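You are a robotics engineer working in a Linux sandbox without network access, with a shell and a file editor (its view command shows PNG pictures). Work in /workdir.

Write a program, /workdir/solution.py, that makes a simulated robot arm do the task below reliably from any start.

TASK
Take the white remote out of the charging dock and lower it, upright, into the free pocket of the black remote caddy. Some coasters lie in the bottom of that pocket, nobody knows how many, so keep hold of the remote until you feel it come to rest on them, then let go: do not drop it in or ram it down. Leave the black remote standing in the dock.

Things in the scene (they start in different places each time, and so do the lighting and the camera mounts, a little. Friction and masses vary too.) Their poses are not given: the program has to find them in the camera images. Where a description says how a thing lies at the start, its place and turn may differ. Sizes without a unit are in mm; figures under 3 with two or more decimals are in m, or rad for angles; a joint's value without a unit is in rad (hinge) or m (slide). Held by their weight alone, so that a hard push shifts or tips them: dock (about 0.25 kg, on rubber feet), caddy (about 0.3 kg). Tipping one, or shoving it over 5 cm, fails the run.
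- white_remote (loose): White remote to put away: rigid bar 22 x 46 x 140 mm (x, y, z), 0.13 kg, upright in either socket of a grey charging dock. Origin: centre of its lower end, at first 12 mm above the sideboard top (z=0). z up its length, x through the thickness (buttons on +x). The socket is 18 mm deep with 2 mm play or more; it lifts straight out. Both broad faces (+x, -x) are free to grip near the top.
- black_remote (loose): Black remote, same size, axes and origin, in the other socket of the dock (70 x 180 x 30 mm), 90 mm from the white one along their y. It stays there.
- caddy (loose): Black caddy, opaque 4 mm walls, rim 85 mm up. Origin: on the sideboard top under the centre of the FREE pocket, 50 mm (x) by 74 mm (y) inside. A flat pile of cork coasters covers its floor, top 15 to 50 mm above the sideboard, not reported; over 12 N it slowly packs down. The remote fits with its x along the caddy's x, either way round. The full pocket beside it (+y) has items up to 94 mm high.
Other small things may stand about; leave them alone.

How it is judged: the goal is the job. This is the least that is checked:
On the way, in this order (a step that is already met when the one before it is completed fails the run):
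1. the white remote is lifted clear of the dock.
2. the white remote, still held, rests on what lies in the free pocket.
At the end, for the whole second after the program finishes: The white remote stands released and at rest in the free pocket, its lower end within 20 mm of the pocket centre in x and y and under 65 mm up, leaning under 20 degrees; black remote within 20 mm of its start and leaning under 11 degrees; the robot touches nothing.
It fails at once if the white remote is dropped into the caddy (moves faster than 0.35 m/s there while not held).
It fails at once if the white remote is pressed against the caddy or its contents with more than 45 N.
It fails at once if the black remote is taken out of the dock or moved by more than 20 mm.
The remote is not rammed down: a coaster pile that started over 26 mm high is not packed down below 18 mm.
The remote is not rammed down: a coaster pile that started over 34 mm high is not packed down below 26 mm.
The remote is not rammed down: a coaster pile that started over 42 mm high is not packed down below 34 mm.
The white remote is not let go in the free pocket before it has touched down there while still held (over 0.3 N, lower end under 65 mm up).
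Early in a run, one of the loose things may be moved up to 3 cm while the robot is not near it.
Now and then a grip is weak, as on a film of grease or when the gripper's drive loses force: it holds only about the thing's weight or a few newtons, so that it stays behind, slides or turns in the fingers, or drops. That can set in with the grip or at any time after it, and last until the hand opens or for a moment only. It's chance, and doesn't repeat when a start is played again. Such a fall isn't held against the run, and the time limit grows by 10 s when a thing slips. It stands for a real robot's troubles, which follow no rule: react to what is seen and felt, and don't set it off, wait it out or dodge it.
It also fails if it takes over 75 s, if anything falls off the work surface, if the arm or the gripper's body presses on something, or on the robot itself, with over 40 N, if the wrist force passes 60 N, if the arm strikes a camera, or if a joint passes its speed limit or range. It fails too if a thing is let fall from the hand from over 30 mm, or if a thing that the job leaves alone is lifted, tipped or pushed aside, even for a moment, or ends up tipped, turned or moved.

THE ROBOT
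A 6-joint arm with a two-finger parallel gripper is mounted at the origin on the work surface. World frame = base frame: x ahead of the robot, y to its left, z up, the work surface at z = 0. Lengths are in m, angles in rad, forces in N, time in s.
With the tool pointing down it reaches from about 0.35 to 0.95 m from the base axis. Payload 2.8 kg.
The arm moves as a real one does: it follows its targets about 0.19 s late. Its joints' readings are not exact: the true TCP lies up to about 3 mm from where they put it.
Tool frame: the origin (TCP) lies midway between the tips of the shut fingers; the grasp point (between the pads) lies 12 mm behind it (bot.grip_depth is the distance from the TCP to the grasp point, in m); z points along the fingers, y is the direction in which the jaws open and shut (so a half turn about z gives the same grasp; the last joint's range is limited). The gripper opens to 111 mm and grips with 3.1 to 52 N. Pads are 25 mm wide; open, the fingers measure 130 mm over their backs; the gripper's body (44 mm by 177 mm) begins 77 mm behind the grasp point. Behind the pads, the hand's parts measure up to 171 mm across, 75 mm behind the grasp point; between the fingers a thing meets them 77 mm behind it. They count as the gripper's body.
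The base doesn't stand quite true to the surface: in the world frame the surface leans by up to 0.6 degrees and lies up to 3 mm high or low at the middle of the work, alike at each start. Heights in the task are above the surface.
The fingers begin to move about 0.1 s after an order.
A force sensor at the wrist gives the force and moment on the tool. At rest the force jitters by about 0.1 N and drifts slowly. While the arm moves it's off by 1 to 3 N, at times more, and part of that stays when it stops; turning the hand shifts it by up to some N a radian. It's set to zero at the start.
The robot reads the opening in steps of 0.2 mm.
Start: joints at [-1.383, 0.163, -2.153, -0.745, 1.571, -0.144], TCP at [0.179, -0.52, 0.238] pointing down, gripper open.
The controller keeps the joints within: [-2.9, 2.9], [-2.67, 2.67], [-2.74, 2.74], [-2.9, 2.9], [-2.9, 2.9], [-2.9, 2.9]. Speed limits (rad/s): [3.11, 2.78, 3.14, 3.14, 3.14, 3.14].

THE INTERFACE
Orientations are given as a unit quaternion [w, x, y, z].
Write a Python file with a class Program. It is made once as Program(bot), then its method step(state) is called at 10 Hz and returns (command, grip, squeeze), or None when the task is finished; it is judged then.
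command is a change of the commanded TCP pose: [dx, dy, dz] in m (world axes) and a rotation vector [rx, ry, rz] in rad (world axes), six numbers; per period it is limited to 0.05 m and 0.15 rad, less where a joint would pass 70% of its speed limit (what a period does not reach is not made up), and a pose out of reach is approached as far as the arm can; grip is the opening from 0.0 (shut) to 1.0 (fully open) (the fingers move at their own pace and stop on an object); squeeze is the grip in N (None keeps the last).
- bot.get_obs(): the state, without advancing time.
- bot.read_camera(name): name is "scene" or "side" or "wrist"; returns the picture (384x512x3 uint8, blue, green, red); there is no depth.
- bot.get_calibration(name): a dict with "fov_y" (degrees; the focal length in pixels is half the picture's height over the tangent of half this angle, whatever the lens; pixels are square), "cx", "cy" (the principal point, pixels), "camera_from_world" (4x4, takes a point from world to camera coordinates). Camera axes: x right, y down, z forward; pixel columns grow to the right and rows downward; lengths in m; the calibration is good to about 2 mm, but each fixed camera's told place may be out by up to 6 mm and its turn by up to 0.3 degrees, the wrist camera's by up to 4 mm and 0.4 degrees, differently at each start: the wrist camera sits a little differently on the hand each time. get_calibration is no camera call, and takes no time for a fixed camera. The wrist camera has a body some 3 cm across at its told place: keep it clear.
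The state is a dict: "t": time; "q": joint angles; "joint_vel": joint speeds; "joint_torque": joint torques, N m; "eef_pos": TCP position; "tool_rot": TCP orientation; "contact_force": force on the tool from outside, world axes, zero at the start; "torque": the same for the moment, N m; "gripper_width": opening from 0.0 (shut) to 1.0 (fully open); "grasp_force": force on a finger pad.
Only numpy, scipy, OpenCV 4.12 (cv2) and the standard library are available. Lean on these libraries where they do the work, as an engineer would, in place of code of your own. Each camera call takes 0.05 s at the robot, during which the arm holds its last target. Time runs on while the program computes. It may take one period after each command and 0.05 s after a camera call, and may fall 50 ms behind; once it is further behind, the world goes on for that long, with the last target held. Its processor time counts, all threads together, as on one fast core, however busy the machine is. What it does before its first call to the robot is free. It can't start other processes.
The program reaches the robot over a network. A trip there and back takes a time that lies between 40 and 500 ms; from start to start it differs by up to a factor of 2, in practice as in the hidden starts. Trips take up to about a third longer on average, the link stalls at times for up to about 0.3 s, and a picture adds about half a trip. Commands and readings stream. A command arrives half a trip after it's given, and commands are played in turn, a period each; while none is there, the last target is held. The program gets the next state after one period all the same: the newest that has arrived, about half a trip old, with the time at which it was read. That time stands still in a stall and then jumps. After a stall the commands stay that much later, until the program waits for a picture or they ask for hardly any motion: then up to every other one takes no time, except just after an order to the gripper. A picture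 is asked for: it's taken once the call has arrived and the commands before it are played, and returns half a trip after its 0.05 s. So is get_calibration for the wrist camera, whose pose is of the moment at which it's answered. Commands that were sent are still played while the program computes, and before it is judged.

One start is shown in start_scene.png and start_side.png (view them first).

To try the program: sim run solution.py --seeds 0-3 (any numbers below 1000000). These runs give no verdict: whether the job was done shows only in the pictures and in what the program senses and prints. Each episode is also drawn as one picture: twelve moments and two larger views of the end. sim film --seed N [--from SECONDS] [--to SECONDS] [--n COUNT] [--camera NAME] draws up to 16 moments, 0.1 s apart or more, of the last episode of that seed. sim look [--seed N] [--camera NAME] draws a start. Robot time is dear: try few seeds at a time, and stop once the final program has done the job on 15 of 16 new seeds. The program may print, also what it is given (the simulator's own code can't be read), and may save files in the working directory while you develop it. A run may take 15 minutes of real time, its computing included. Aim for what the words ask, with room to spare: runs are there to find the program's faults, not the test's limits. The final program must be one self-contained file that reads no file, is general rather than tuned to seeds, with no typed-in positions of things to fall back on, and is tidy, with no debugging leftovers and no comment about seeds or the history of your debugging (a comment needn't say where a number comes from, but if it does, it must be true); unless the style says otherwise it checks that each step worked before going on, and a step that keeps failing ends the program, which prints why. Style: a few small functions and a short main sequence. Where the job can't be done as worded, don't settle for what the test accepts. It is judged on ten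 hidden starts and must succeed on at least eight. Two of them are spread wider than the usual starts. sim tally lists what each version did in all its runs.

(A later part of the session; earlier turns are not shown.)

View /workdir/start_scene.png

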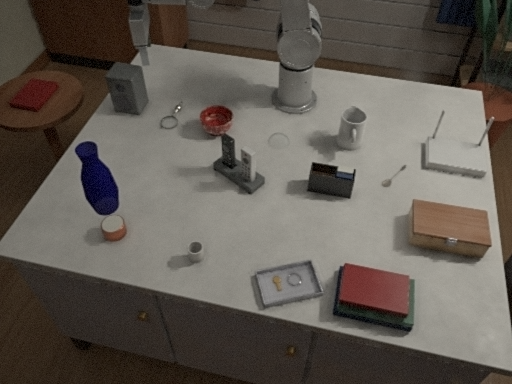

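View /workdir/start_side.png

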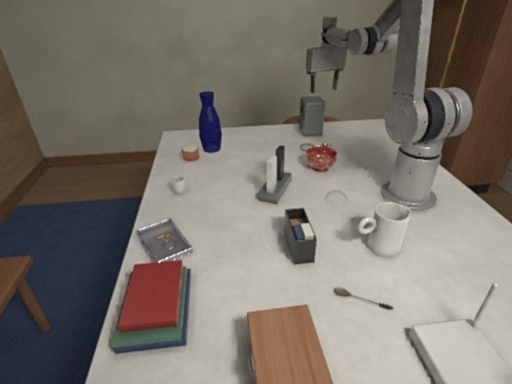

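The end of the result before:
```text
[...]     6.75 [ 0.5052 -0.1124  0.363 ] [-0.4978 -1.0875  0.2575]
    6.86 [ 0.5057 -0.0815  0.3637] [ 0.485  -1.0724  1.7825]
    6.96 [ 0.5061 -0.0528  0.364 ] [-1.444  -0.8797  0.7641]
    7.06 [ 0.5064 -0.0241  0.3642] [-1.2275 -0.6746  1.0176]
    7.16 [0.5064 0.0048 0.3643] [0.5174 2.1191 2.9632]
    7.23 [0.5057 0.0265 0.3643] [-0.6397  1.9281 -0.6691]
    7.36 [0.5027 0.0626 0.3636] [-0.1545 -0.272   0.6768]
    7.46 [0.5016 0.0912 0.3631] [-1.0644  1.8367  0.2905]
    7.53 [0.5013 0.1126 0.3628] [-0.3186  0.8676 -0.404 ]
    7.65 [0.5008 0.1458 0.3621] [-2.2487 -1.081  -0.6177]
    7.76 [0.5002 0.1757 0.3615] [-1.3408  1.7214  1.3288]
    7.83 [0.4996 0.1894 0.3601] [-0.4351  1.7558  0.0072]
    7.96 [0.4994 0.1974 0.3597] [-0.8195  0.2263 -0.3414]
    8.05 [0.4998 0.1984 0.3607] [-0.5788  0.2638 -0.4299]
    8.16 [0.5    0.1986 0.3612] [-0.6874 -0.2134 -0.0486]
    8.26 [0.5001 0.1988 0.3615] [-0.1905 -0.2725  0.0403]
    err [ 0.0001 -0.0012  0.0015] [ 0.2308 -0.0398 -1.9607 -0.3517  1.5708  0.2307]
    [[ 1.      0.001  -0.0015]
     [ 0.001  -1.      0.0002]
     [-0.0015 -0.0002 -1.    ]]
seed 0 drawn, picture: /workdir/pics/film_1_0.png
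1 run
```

```bash
cd /workdir; python3 -c "
import cv2,numpy as np,pickle
from scipy.spatial.transform import Rotation as R
np.set_printoptions(precision=4,suppress=True)
r=pickle.load(open('data/probe.pkl','rb'))
for n,im,c,o in r:
    T=np.linalg.inv(c['camera_from_world']); print(n,o['t'],T[:3,3])
    if n=='wrist':
        H=np.eye(4);H[:3,:3]=R.from_quat(o['tool_rot'],scalar_first=True).as_matrix();H[:3,3]=o['eef_pos'];print(np.linalg.inv(H)@T)
I=[x[1] for x in r]
cv2.imwrite('m.png',cv2.resize(np.vstack([np.hstack([I[5],I[8]]),np.hstack([I[1],I[6]])]),None,fx=1.8,fy=1.8,interpolation=cv2.INTER_CUBIC))"
```

View /workdir/m.png

View /workdir/pics/film_1_0.png

```text
scene 0.4333 [1.5552 0.216  1.1955]
side 0.7167 [0.6461 0.9377 0.6471]
wrist 1.2667 [ 0.2024 -0.5854  0.4006]
[[-0.0006 -0.9676 -0.2526  0.0696]
 [ 1.     -0.0012  0.0023 -0.0007]
 [-0.0025 -0.2526  0.9676 -0.1629]
 [ 0.      0.      0.      1.    ]]
scene 5.2417 [1.5552 0.216  1.1955]
side 5.5583 [0.6461 0.9377 0.6471]
wrist 6.0583 [ 0.5697 -0.1997  0.5235]
[[-0.0006 -0.9676 -0.2526  0.0696]
 [ 1.     -0.0012  0.0023 -0.0007]
 [-0.0025 -0.2526  0.9676 -0.1629]
 [ 0.      0.      0.      1.    ]]
scene 8.5833 [1.5552 0.216  1.1955]
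side 8.925 [0.6461 0.9377 0.6471]
wrist 9.4 [0.5698 0.2003 0.5234]
[[-0.0007 -0.9676 -0.2526  0.0696]
 [ 1.     -0.0013  0.0022 -0.0007]
 [-0.0025 -0.2526  0.9676 -0.1629]
 [ 0.      0.      0.      1.    ]]
```

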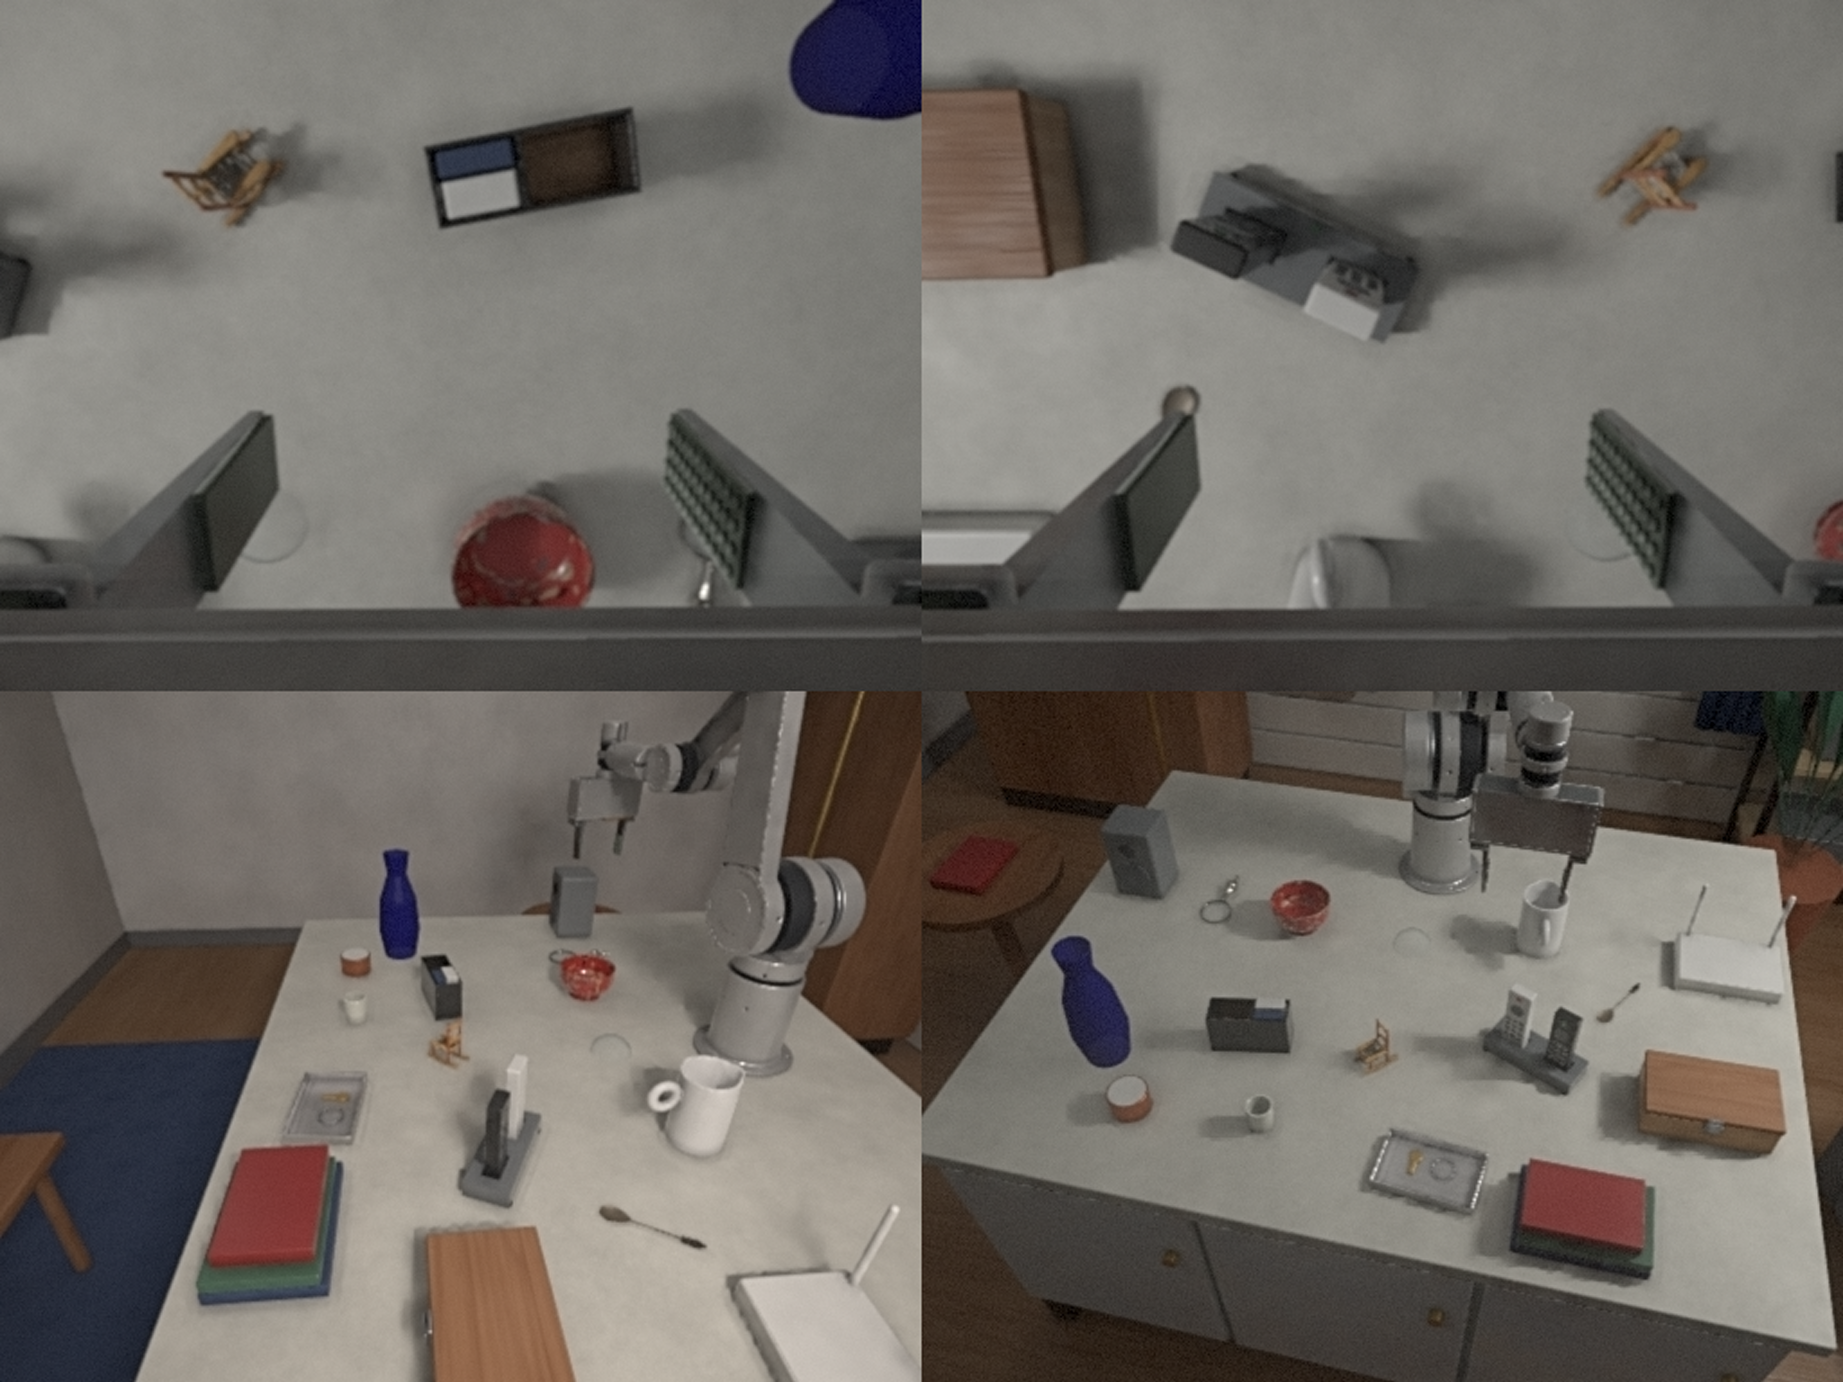

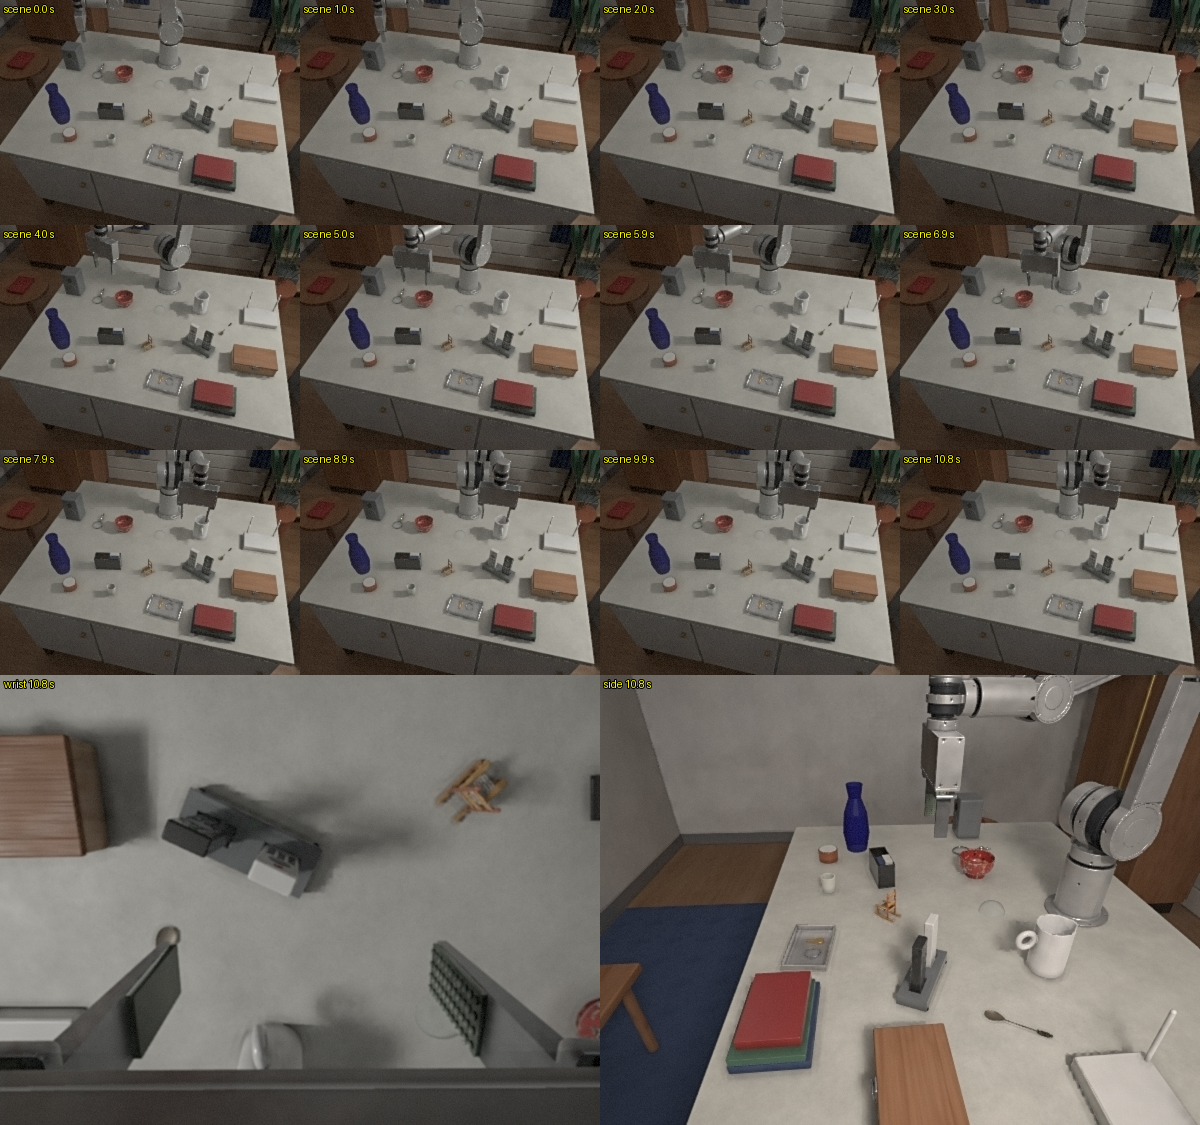

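```bash
cd /workdir; mkdir -p data/looks; time for s in $(seq 0 29); do p=$(sim look --seed $s | awk '{print $2}'); mv $p data/looks/scene_$s.png; done; python3 -c "
import cv2,numpy as np
I=[cv2.imread(f'data/looks/scene_{i}.png')[90:270,70:450] for i in range(30)]
cv2.imwrite('m.png',np.vstack([np.hstack(I[i:i+5]) for i in range(0,30,5)]))"; sim tally
```

View /workdir/m.png

```text
version 1, dev/probe.py: 1 runs, on seeds 0; peak wrist force 2 N, highest fall 0 mm, largest shift of a thing to be left alone 0 mm
The program as it stands hasn't run.

real	1m2.229s
user	0m1.197s
sys	0m0.340s
```

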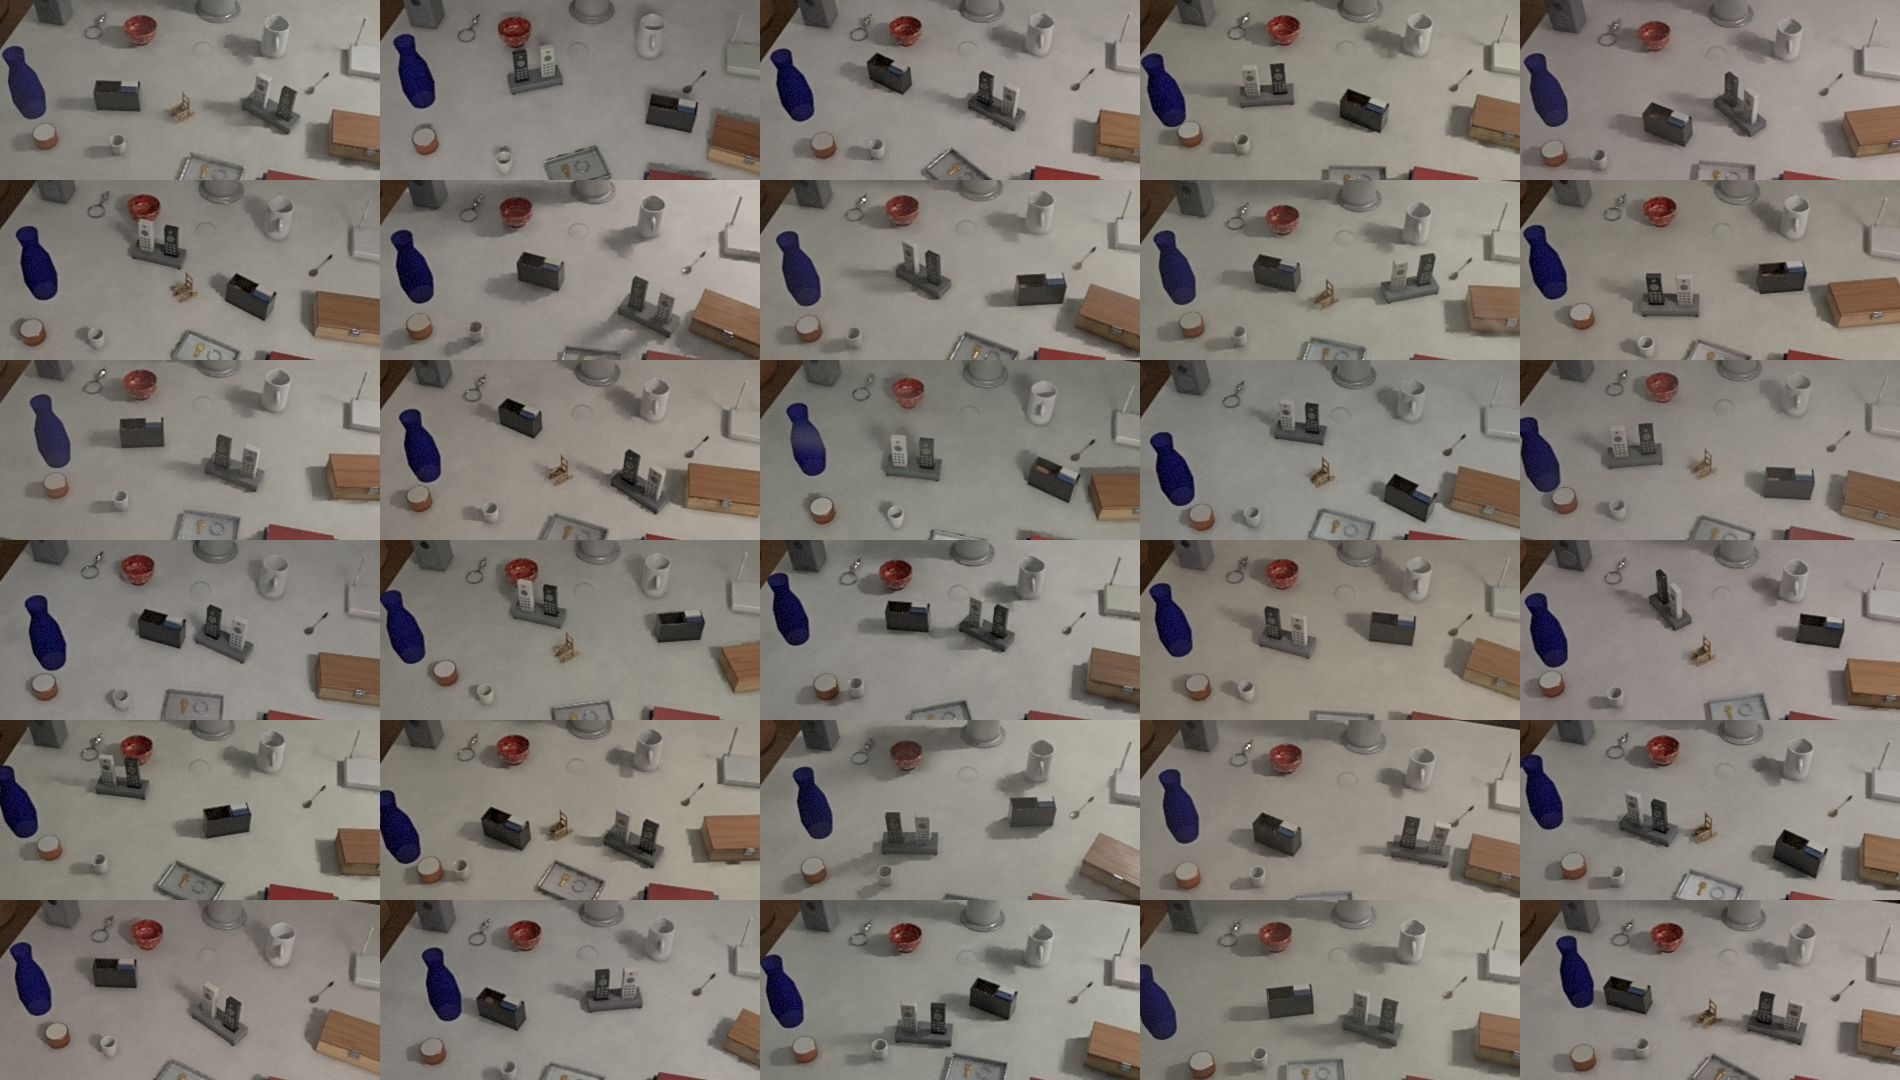

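```bash
cd /workdir; cat > dev/rect.py <<'E'
import cv2,numpy as np,pickle
r=pickle.load(open('data/probe.pkl','rb'))
def ortho(im,c,ctr,z,half=0.12,res=0.0003):
    f=192/np.tan(np.radians(c['fov_y'])/2);K=np.array([[f,0,c['cx']],[0,f,c['cy']],[0,0,1]])
    P=K@c['camera_from_world'][:3]
    n=int(2*half/res)
    A=np.array([[0,-res,ctr[0]+half],[-res,0,ctr[1]+half],[0,0,z],[0,0,1]])
    o=cv2.warpPerspective(im,P@A,(n,n),flags=cv2.INTER_CUBIC|cv2.WARP_INVERSE_MAP)
    return o
a=ortho(r[5][1],r[5][2],(0.58,-0.23),0.085)
b=ortho(r[8][1],r[8][2],(0.52,0.25),0.03)
g=cv2.cvtColor(a,cv2.COLOR_BGR2GRAY)
for th in (70,80,90):
  cs,_=cv2.findContours((g<th).astype(np.uint8),0,1); print(np.array(cv2.minAreaRect(max(cs,key=cv2.contourArea))[1])*.3)
cv2.imwrite('m.png',np.clip(np.hstack([a,b])*1.4,0,255))
E
python3 dev/rect.py
```

View /workdir/m.png

```text
[ 56.66430817 144.12476807]
[ 57.38576202 145.22232971]
[ 58.44186859 153.29587097]
[ WARN:0@0.100] global loadsave.cpp:1063 imwrite_ Unsupported depth image for selected encoder is fallbacked to CV_8U.
```

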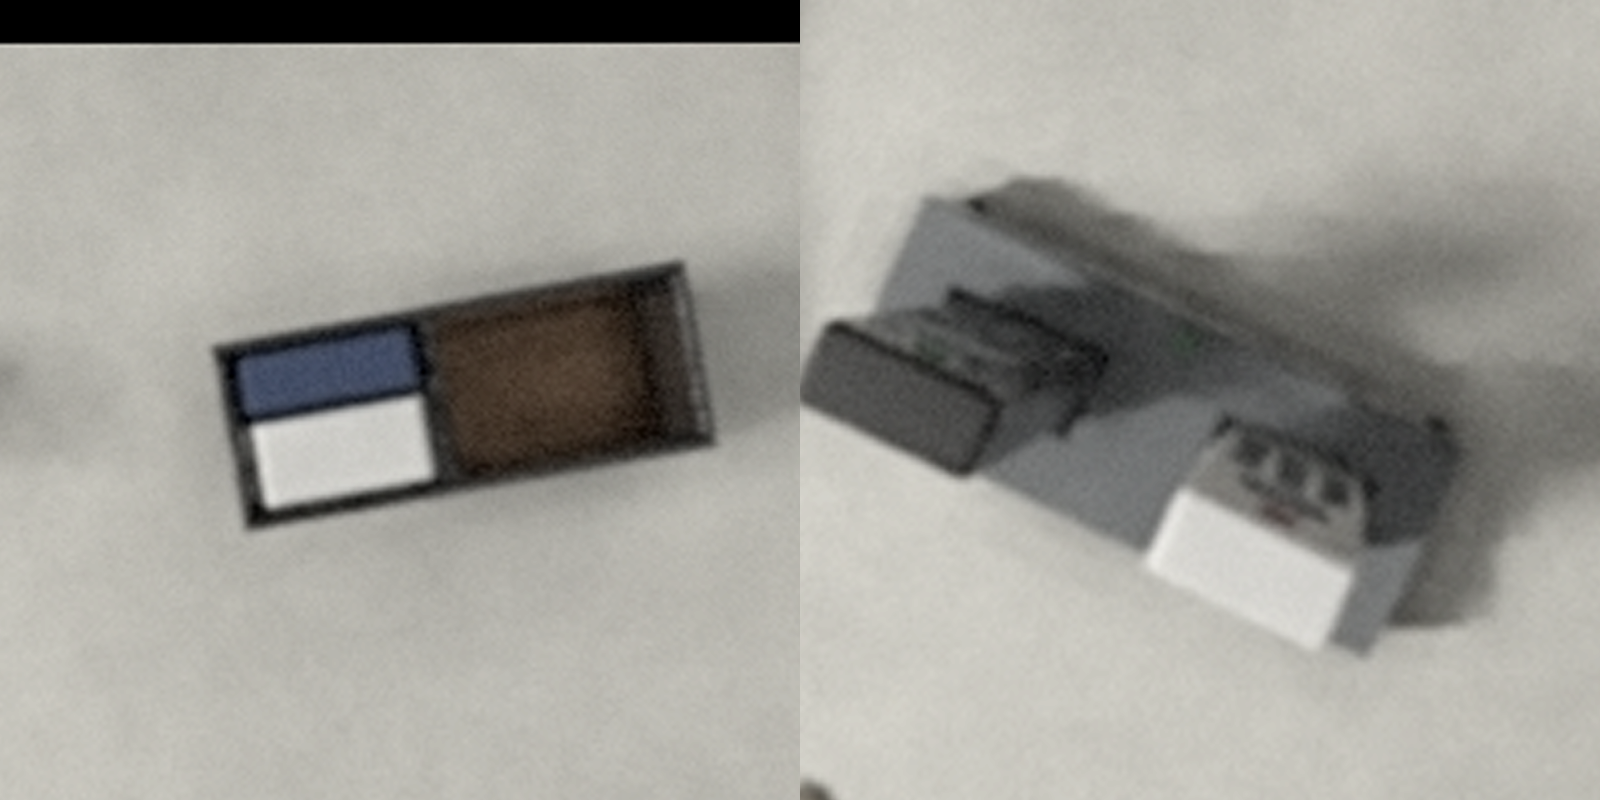

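```bash
cd /workdir; cat > dev/vis.py <<'E'
import itertools
from collections import namedtuple

import cv2
import numpy as np
from scipy.optimize import differential_evolution
from scipy.spatial.transform import Rotation

Box = namedtuple("Box", "centre size shade")
DARK, BRIGHT = -0.6, 0.2
def box(lo, hi, shade):
    lo, hi = np.array(lo) / 1000, np.array(hi) / 1000
    return Box((lo + hi) / 2, hi - lo, shade)

CADDY = [box((-29, -41, 0), (29, 105, 85), DARK)]
DOCK = [box((-35, -45, -12), (35, 135, 18), DARK), box((-11, 67, 18), (11, 113, 140), DARK),
        box((-11, -23, 18), (11, 23, 140), 2*BRIGHT)]
TOP = [box((-11, -23, 139.9), (11, 23, 140), BRIGHT)]

SIGNS = np.array(list(itertools.product((-1, 1), repeat=3)))
EDGES = np.array([(i, j) for i, j in itertools.combinations(range(8), 2) if (SIGNS[i] != SIGNS[j]).sum() == 1])
EDGE_FACES = (SIGNS[EDGES[:, 0]] + SIGNS[EDGES[:, 1]]) / 2

def pose(xyz=(0, 0, 0), rotvec=(0, 0, 0)):
    xyz = np.asarray(xyz, float)
    T = np.zeros(xyz.shape[:-1] + (4, 4))
    T[..., :3, :3] = Rotation.from_rotvec(rotvec).as_matrix()
    T[..., :3, 3], T[..., 3, 3] = xyz, 1
    return T

class View:
    def __init__(self, image, calibration, blur=1.0):
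        f = image.shape[0] / 2 / np.tan(np.radians(calibration["fov_y"]) / 2)
        self.K = np.array([[f, 0, calibration["cx"]], [0, f, calibration["cy"]], [0, 0, 1]])
        self.cam = np.array(calibration["camera_from_world"])
        self.image = image
        smooth = cv2.GaussianBlur(image.astype(np.float32), (0, 0), blur)
        smooth /= np.median(smooth[96:288:4, 128:384:4], axis=(0, 1))
        self.colour = smooth
        grey = smooth.mean(2)
        chroma = np.maximum(smooth.max(2) - smooth.min(2) - 0.1, 0)
        self.tone = np.log(np.maximum(grey, np.minimum(grey + 2 * chroma, 1)) + 0.1)
        self.step = 1.5 * blur

    def project(self, T, points):
        M = self.K @ (self.cam @ T)[..., :3, :]
        p = points @ M[..., :3].swapaxes(-1, -2) + M[..., None, :, 3]
        return p[..., :2] / p[..., 2:]

    def sample(self, uv):
        flat = uv.reshape(len(uv), -1, 2).astype(np.float32)
        return cv2.remap(self.tone, flat, None, cv2.INTER_LINEAR, borderValue=np.nan).reshape(uv.shape[:-1])

    def match(self, model, T, n=6):
        eye = np.linalg.inv(self.cam @ T)[:, :3, 3]
        total = length = 0
        for b in model:
            corners = self.project(T, b.centre + SIGNS * b.size / 2)
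            facing = (eye - b.centre)[:, None] * EDGE_FACES > b.size / 2
            a, d = corners[:, EDGES[:, 0]], corners[:, EDGES[:, 1]] - corners[:, EDGES[:, 0]]
            size = np.linalg.norm(d, axis=2) + 1e-9
            out = d[..., ::-1] * (1, -1) / size[..., None]
            out *= self.step * np.sign((out * (a - corners.mean(1, keepdims=True))).sum(2, keepdims=True))
            uv = a[:, :, None] + d[:, :, None] * ((np.arange(n) + 0.5) / n)[:, None]
            jump = np.nan_to_num(self.sample(uv - out[:, :, None]) - self.sample(uv + out[:, :, None])) / b.shade
            weight = size * (facing.sum(2) == 1)
            total += (weight * (jump / (1 + abs(jump))).mean(2)).sum(1)
            length += weight.sum(1)
        return total / length

def fit(model, guess, span, views, n=8, iters=40):
    span=np.array(span,float); free=span>0
    def poses(x):
        d=np.zeros((x.shape[1],6)); d[:,free]=x.T
        return guess @ pose(d[:,:3], d[:,3:])
    def cost(x):
        T = poses(x)
        return -np.mean([v.match(model, T, n) for v in views], axis=0)
    best = differential_evolution(cost, np.c_[-span[free], span[free]], x0=np.zeros(free.sum()), maxiter=iters, tol=0.002, polish=False,
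                                  vectorized=True, updating="deferred", rng=0)
    return poses(best.x[:,None])[0], -best.fun

def search(model, views, z):
    x, y = np.mgrid[0.3:0.9:0.012, -0.5:0.5:0.012].reshape(2, -1)
    spots = np.c_[x, y, np.full_like(x, 0.015)]
    spots = spots[views[0].sample(views[0].project(np.eye(4), spots)[None])[0] < -0.25]
    yaws = np.arange(0, np.pi * 2, np.pi / 12)
    T = pose(np.repeat(spots * (1, 1, 0) + (0, 0, z), len(yaws), 0), np.tile(yaws[:, None] * (0, 0, 1), (len(spots), 1)))
    T = T @ pose(-model[0].centre * (1, 1, 0))
    score = np.mean([v.match(model, T, 3) for v in views], axis=0)
    res=[]
    for k in range(3):
        i=score.argmax()
        res.append(fit(model, T[i], (0.015, 0.015, 0, 0, 0, 0.25), views,6,12))
        c=(T@np.r_[model[0].centre,1])
        score[np.linalg.norm(c-c[i],axis=1)<0.1]=-1
    return sorted(res,key=lambda r:-r[1]),len(T)

def draw(im,v,model,T,k=1,col=(0,255,0)):
    for b in model:
        c=v.project(T,b.centre+SIGNS*b.size/2)
        c=((c+.5)*k-.5)*16
        for i,j in EDGES: cv2.line(im,tuple(c[i].astype(int)),tuple(c[j].astype(int)),col,1,cv2.LINE_AA,4)
E
cat > dev/t1.py <<'E'
import sys,pickle,time; sys.path.insert(0,'dev')
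from vis import *
r=pickle.load(open('data/probe.pkl','rb'))
out=[]
for s in range(30):
    im=cv2.imread(f'data/looks/scene_{s}.png'); v=View(im,r[0][2],1.5)
    t=time.time(); a,n=search(CADDY,[v],0); b,_=search(DOCK,[v],0.012)
    print(s,n,round(time.time()-t,2),[round(x[1],2) for x in a],[round(x[1],2) for x in b],a[0][0][:2,3].round(2),b[0][0][:2,3].round(2))
    draw(im,v,CADDY,a[0][0]);draw(im,v,DOCK[::2],b[0][0],col=(0,0,255)); out.append(im[90:270,70:450])
cv2.imwrite('m.png',np.vstack([np.hstack(out[i:i+5]) for i in range(0,30,5)]))
E
python3 dev/t1.py
```

View /workdir/m.png

```text
0 11112 0.46 [np.float64(0.41), np.float64(0.29), np.float64(0.22)] [np.float64(0.23), np.float64(0.16), np.float64(0.14)] [ 0.57 -0.19] [0.52 0.27]
1 9576 0.37 [np.float64(0.46), np.float64(0.31), np.float64(0.21)] [np.float64(0.33), np.float64(0.21), np.float64(0.15)] [0.52 0.31] [ 0.43 -0.09]
2 13560 0.54 [np.float64(0.5), np.float64(0.32), np.float64(0.28)] [np.float64(0.31), np.float64(0.29), np.float64(0.21)] [ 0.46 -0.25] [0.54 0.21]
3 12144 0.47 [np.float64(0.48), np.float64(0.29), np.float64(0.28)] [np.float64(0.32), np.float64(0.22), np.float64(0.16)] [0.57 0.16] [ 0.56 -0.25]
4 11376 0.44 [np.float64(0.4), np.float64(0.27), np.float64(0.26)] [np.float64(0.27), np.float64(0.22), np.float64(0.21)] [ 0.67 -0.13] [0.57 0.15]
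5 11592 0.45 [np.float64(0.47), np.float64(0.31), np.float64(0.26)] [np.float64(0.36), np.float64(0.23), np.float64(0.21)] [0.58 0.24] [ 0.42 -0.17]
6 15024 0.59 [np.float64(0.46), np.float64(0.29), np.float64(0.29)] [np.float64(0.23), np.float64(0.18), np.float64(0.16)] [ 0.53 -0.06] [0.62 0.27]
7 14376 0.54 [np.float64(0.46), np.float64(0.29), np.float64(0.27)] [np.float64(0.27), np.float64(0.19), np.float64(0.17)] [0.52 0.27] [ 0.51 -0.12]
8 11088 0.43 [np.float64(0.44), np.float64(0.27), np.float64(0.26)] [np.float64(0.21), np.float64(0.2), np.float64(0.18)] [ 0.55 -0.13] [0.54 0.26]
9 10656 0.43 [np.float64(0.45), np.float64(0.25), np.float64(0.17)] [np.float64(0.22), np.float64(0.2), np.float64(0.2)] [0.47 0.27] [ 0.62 -0.05]
10 12312 0.46 [np.float64(0.44), np.float64(0.27), np.float64(0.25)] [np.float64(0.19), np.float64(0.18), np.float64(0.16)] [ 0.46 -0.21] [0.45 0.06]
11 12000 0.45 [np.float64(0.5), np.float64(0.29), np.float64(0.26)] [np.float64(0.32), np.float64(0.28), np.float64(0.21)] [ 0.37 -0.24] [0.61 0.29]
12 7920 0.36 [np.float64(0.4), np.float64(0.22), np.float64(0.19)] [np.float64(0.34), np.float64(0.21), np.float64(0.18)] [0.55 0.37] [ 0.58 -0.15]
13 10824 0.4 [np.float64(0.47), np.float64(0.31), np.float64(0.24)] [np.float64(0.32), np.float64(0.22), np.float64(0.17)] [0.64 0.31] [ 0.41 -0.17]
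14 10176 0.39 [np.float64(0.39), np.float64(0.24), np.float64(0.24)] [np.float64(0.3), np.float64(0.17), np.float64(0.17)] [0.57 0.3 ] [ 0.57 -0.29]
15 10992 0.44 [np.float64(0.49), np.float64(0.29), np.float64(0.26)] [np.float64(0.33), np.float64(0.23), np.float64(0.21)] [ 0.51 -0.12] [0.52 0.16]
16 10200 0.42 [np.float64(0.47), np.float64(0.31), np.float64(0.25)] [np.float64(0.35), np.float64(0.22), np.float64(0.19)] [0.39 0.39] [ 0.41 -0.17]
17 15624 0.58 [np.float64(0.51), np.float64(0.35), np.float64(0.28)] [np.float64(0.28), np.float64(0.22), np.float64(0.18)] [ 0.47 -0.19] [0.46 0.12]
18 10056 0.43 [np.float64(0.45), np.float64(0.26), np.float64(0.26)] [np.float64(0.3), np.float64(0.18), np.float64(0.18)] [0.44 0.17] [ 0.56 -0.09]
19 11712 0.42 [np.float64(0.5), np.float64(0.32), np.float64(0.31)] [np.float64(0.4), np.float64(0.28), np.float64(0.21)] [0.41 0.33] [ 0.43 -0.13]
20 13608 0.51 [np.float64(0.47), np.float64(0.36), np.float64(0.29)] [np.float64(0.33), np.float64(0.2), np.float64(0.17)] [0.5  0.16] [ 0.41 -0.31]
21 14880 0.57 [np.float64(0.51), np.float64(0.3), np.float64(0.29)] [np.float64(0.29), np.float64(0.25), np.float64(0.17)] [ 0.63 -0.15] [ 0.62 -0.15]
22 14640 0.56 [np.float64(0.4), np.float64(0.29), np.float64(0.28)] [np.float64(0.2), np.float64(0.19), np.float64(0.16)] [0.44 0.3 ] [0.44 0.3 ]
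23 11352 0.45 [np.float64(0.43), np.float64(0.26), np.float64(0.24)] [np.float64(0.23), np.float64(0.22), np.float64(0.18)] [ 0.63 -0.17] [ 0.64 -0.11]
24 13104 0.5 [np.float64(0.5), np.float64(0.31), np.float64(0.26)] [np.float64(0.29), np.float64(0.22), np.float64(0.21)] [0.63 0.33] [ 0.58 -0.23]
25 8856 0.41 [np.float64(0.45), np.float64(0.28), np.float64(0.22)] [np.float64(0.28), np.float64(0.2), np.float64(0.2)] [ 0.47 -0.24] [0.56 0.08]
26 12408 0.47 [np.float64(0.5), np.float64(0.26), np.float64(0.24)] [np.float64(0.27), np.float64(0.25), np.float64(0.18)] [ 0.63 -0.17] [0.47 0.19]
27 13032 0.51 [np.float64(0.49), np.float64(0.28), np.float64(0.25)] [np.float64(0.25), np.float64(0.23), np.float64(0.19)] [0.51 0.18] [ 0.67 -0.09]
28 11544 0.46 [np.float64(0.45), np.float64(0.28), np.float64(0.2)] [np.float64(0.22), np.float64(0.18), np.float64(0.17)] [ 0.56 -0.08] [0.61 0.16]
29 13728 0.5 [np.float64(0.5), np.float64(0.3), np.float64(0.27)] [np.float64(0.24), np.float64(0.23), np.float64(0.18)] [ 0.58 -0.23] [0.51 0.24]
```

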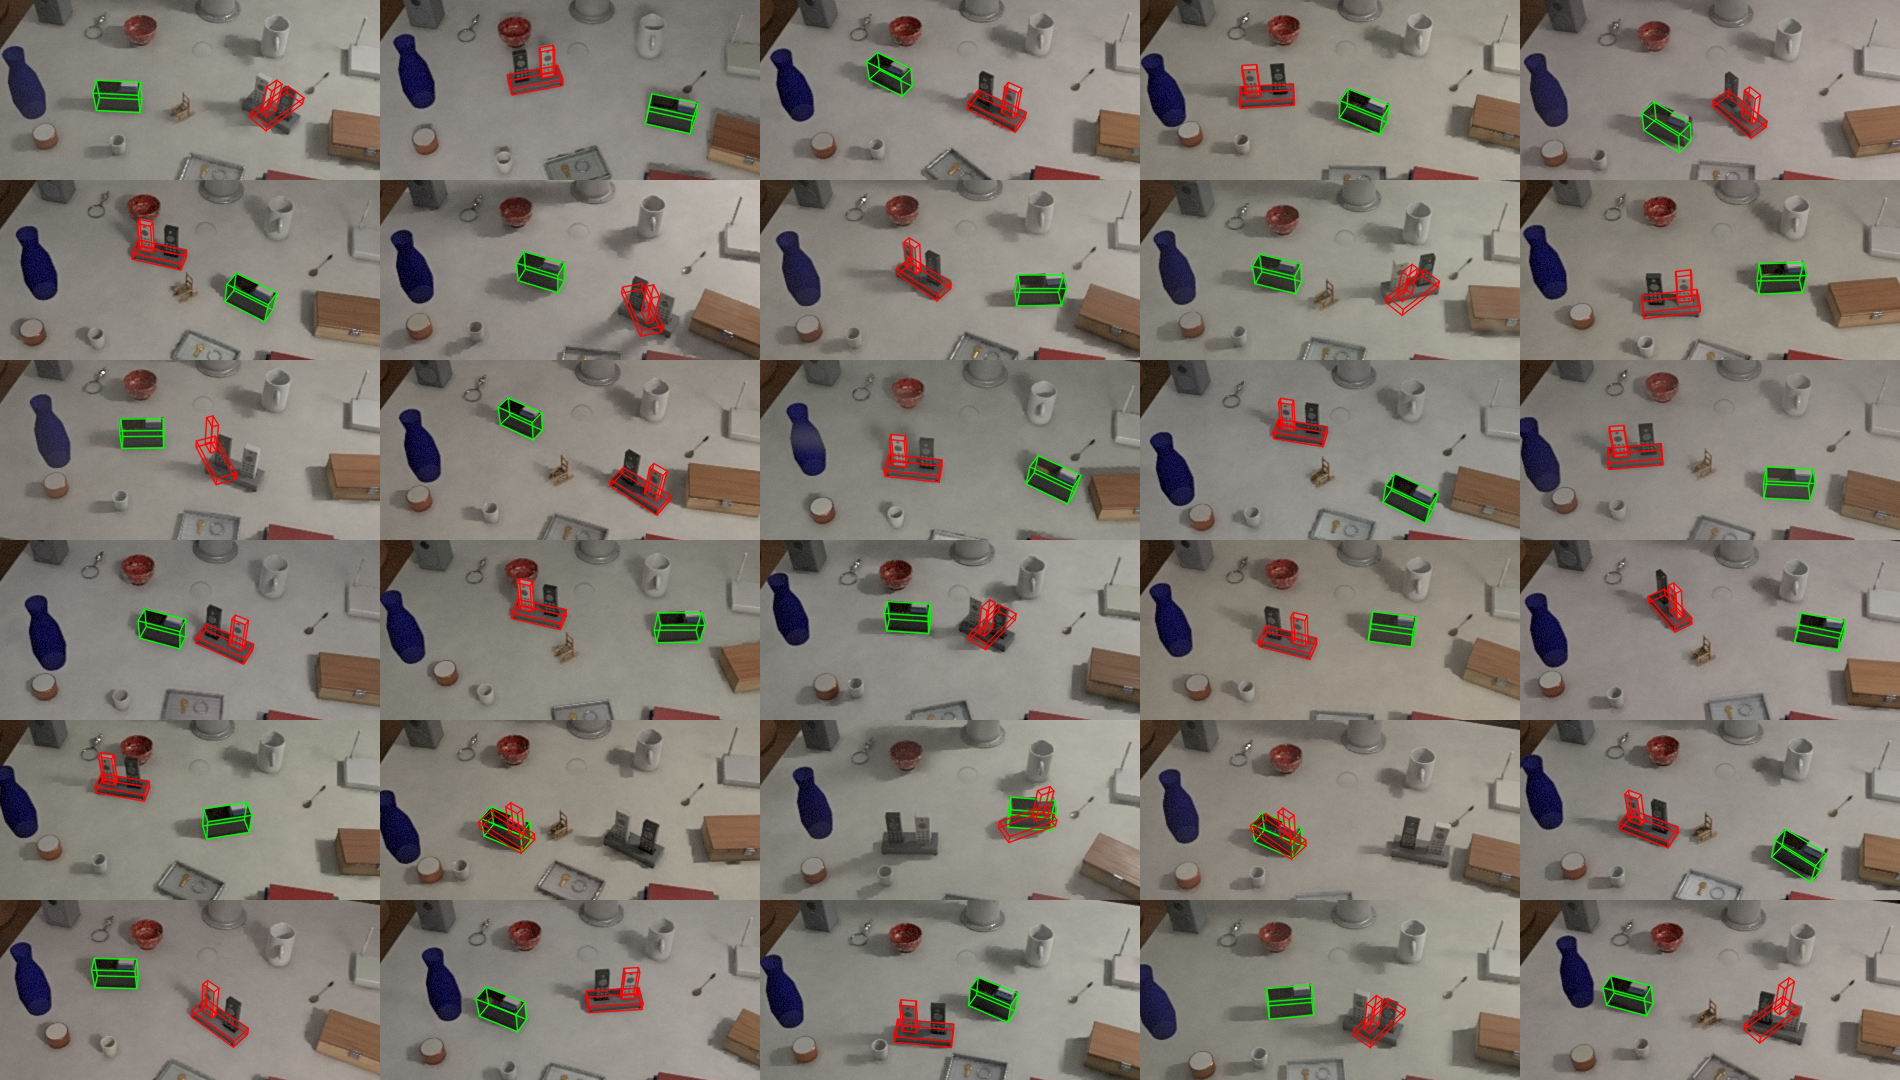

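```bash
cd /workdir; python3 - <<'E'
s=open('dev/vis.py').read()
a=s.index('DOCK = [');b=s.index('TOP = [')
s=s[:a]+'DOCK = [box((-11, 67, 18), (11, 113, 140), DARK), box((-35, -45, -12), (35, 135, 18), DARK)]\n'+s[b:]
a=s.index('def search');b=s.index('def draw')
s=s[:a]+'''def search(model, views, z, avoid=None):
    centre = model[0].centre
    x, y = np.mgrid[0.3:0.9:0.01, -0.5:0.5:0.01].reshape(2, -1)
    spots = np.c_[x, y, np.full_like(x, z+centre[2])]
    spots = spots[views[0].sample(views[0].project(np.eye(4), spots)[None])[0] < -0.3]
    if avoid is not None:
        spots = spots[np.linalg.norm(spots[:, :2] - avoid[:2], axis=1) > 0.08]
    yaws = np.arange(0, np.pi * 2, np.pi / 12)
    spots = np.repeat(spots, len(yaws), 0)
    T = pose(spots, np.resize(yaws, len(spots))[:, None] * (0, 0, 1)) @ pose(-centre)
    score = np.mean([v.match(model, T, 3) for v in views], axis=0)
    res=[]
    for k in range(3):
        i=score.argmax()
        res.append(fit(model, T[i], (0.015, 0.015, 0, 0, 0, 0.25), views,6,12))
        score[np.linalg.norm(spots-spots[i],axis=1)<0.04]=-1
    return sorted(res,key=lambda r:-r[1]),len(T)

'''+s[b:]
open('dev/vis.py','w').write(s)
E
cat > dev/t1.py <<'E'
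import sys,pickle,time; sys.path.insert(0,'dev')
from vis import *
r=pickle.load(open('data/probe.pkl','rb'))
out=[]
W=[box((-11, -23, 18), (11, 23, 140), 2*BRIGHT)]
for s in range(30):
    im=cv2.imread(f'data/looks/scene_{s}.png'); v=View(im,r[0][2],1.2)
    t=time.time(); a,n=search(CADDY,[v],0); b,_=search(DOCK,[v],0.012,a[0][0]@np.r_[CADDY[0].centre,1])
    print(s,n,round(time.time()-t,2),np.round([x[1] for x in a],2),np.round([x[1] for x in b],2),a[0][0][:2,3].round(2),b[0][0][:2,3].round(2))
    draw(im,v,CADDY,a[0][0]);draw(im,v,DOCK[1:]+W,b[0][0],col=(0,0,255)); out.append(im[90:270,70:450])
cv2.imwrite('m.png',np.vstack([np.hstack(out[i:i+5]) for i in range(0,30,5)]))
E
python3 dev/t1.py
```

View /workdir/m.png

```text
0 12768 0.4 [0.4  0.25 0.23] [0.35 0.23 0.14] [ 0.58 -0.26] [0.49 0.23]
1 11496 0.36 [0.45 0.27 0.27] [0.34 0.24 0.23] [0.52 0.37] [ 0.43 -0.1 ]
2 16872 0.47 [0.49 0.28 0.24] [0.41 0.27 0.2 ] [ 0.46 -0.25] [0.54 0.2 ]
3 14400 0.4 [0.46 0.28 0.25] [0.4  0.21 0.13] [0.57 0.16] [ 0.56 -0.25]
4 13896 0.39 [0.39 0.26 0.24] [0.34 0.22 0.21] [ 0.66 -0.13] [0.58 0.15]
5 13128 0.37 [0.47 0.3  0.29] [0.36 0.17 0.16] [0.57 0.24] [ 0.42 -0.17]
6 17784 0.53 [0.45 0.28 0.26] [0.33 0.25 0.22] [ 0.53 -0.06] [0.62 0.32]
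7 17808 0.45 [0.44 0.3  0.26] [0.34 0.22 0.22] [0.52 0.27] [ 0.51 -0.13]
8 12504 0.33 [0.43 0.25 0.23] [0.37 0.22 0.18] [ 0.55 -0.2 ] [0.51 0.23]
9 12168 0.27 [0.45 0.32 0.24] [0.37 0.22 0.18] [0.48 0.21] [ 0.64 -0.05]
10 15024 0.36 [0.43 0.25 0.23] [0.31 0.22 0.16] [ 0.44 -0.15] [0.54 0.2 ]
11 15000 0.36 [0.5  0.33 0.23] [0.4  0.27 0.2 ] [ 0.39 -0.18] [0.61 0.29]
12 9168 0.29 [0.39 0.29 0.2 ] [0.3  0.2  0.16] [0.55 0.38] [ 0.58 -0.15]
13 13272 0.35 [0.47 0.29 0.27] [0.4  0.31 0.19] [0.64 0.31] [ 0.41 -0.17]
14 12528 0.33 [0.39 0.27 0.19] [0.32 0.2  0.17] [0.57 0.3 ] [ 0.57 -0.29]
15 13656 0.32 [0.48 0.27 0.26] [0.39 0.24 0.21] [ 0.51 -0.06] [0.51 0.16]
16 13584 0.34 [0.45 0.31 0.28] [0.36 0.21 0.2 ] [0.4  0.32] [ 0.41 -0.18]
17 18792 0.49 [0.49 0.31 0.3 ] [0.42 0.28 0.23] [ 0.47 -0.19] [0.43 0.08]
18 10680 0.32 [0.45 0.29 0.24] [0.34 0.19 0.17] [0.44 0.17] [ 0.56 -0.09]
19 13656 0.33 [0.48 0.33 0.28] [0.4  0.26 0.26] [0.41 0.33] [ 0.43 -0.14]
20 17832 0.38 [0.46 0.32 0.32] [0.4  0.25 0.18] [0.5  0.16] [ 0.42 -0.31]
21 20016 0.44 [0.5  0.29 0.29] [0.41 0.26 0.24] [ 0.61 -0.21] [0.56 0.18]
22 17280 0.41 [0.38 0.29 0.27] [0.36 0.24 0.21] [0.44 0.3 ] [ 0.63 -0.06]
23 13824 0.38 [0.42 0.23 0.21] [0.36 0.25 0.22] [ 0.65 -0.11] [0.58 0.36]
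24 16296 0.42 [0.48 0.28 0.25] [0.39 0.25 0.16] [0.6  0.28] [ 0.59 -0.23]
25 9768 0.32 [0.43 0.36 0.28] [0.35 0.19 0.16] [ 0.47 -0.24] [0.56 0.08]
26 15096 0.39 [0.49 0.25 0.18] [0.36 0.23 0.17] [ 0.63 -0.17] [0.46 0.19]
27 15408 0.42 [0.47 0.39 0.24] [0.4  0.27 0.18] [0.51 0.18] [ 0.68 -0.09]
28 12096 0.32 [0.44 0.27 0.24] [0.31 0.23 0.2 ] [ 0.56 -0.09] [0.59 0.12]
29 16056 0.4 [0.49 0.27 0.25] [0.43 0.3  0.2 ] [ 0.58 -0.23] [0.58 0.28]
```

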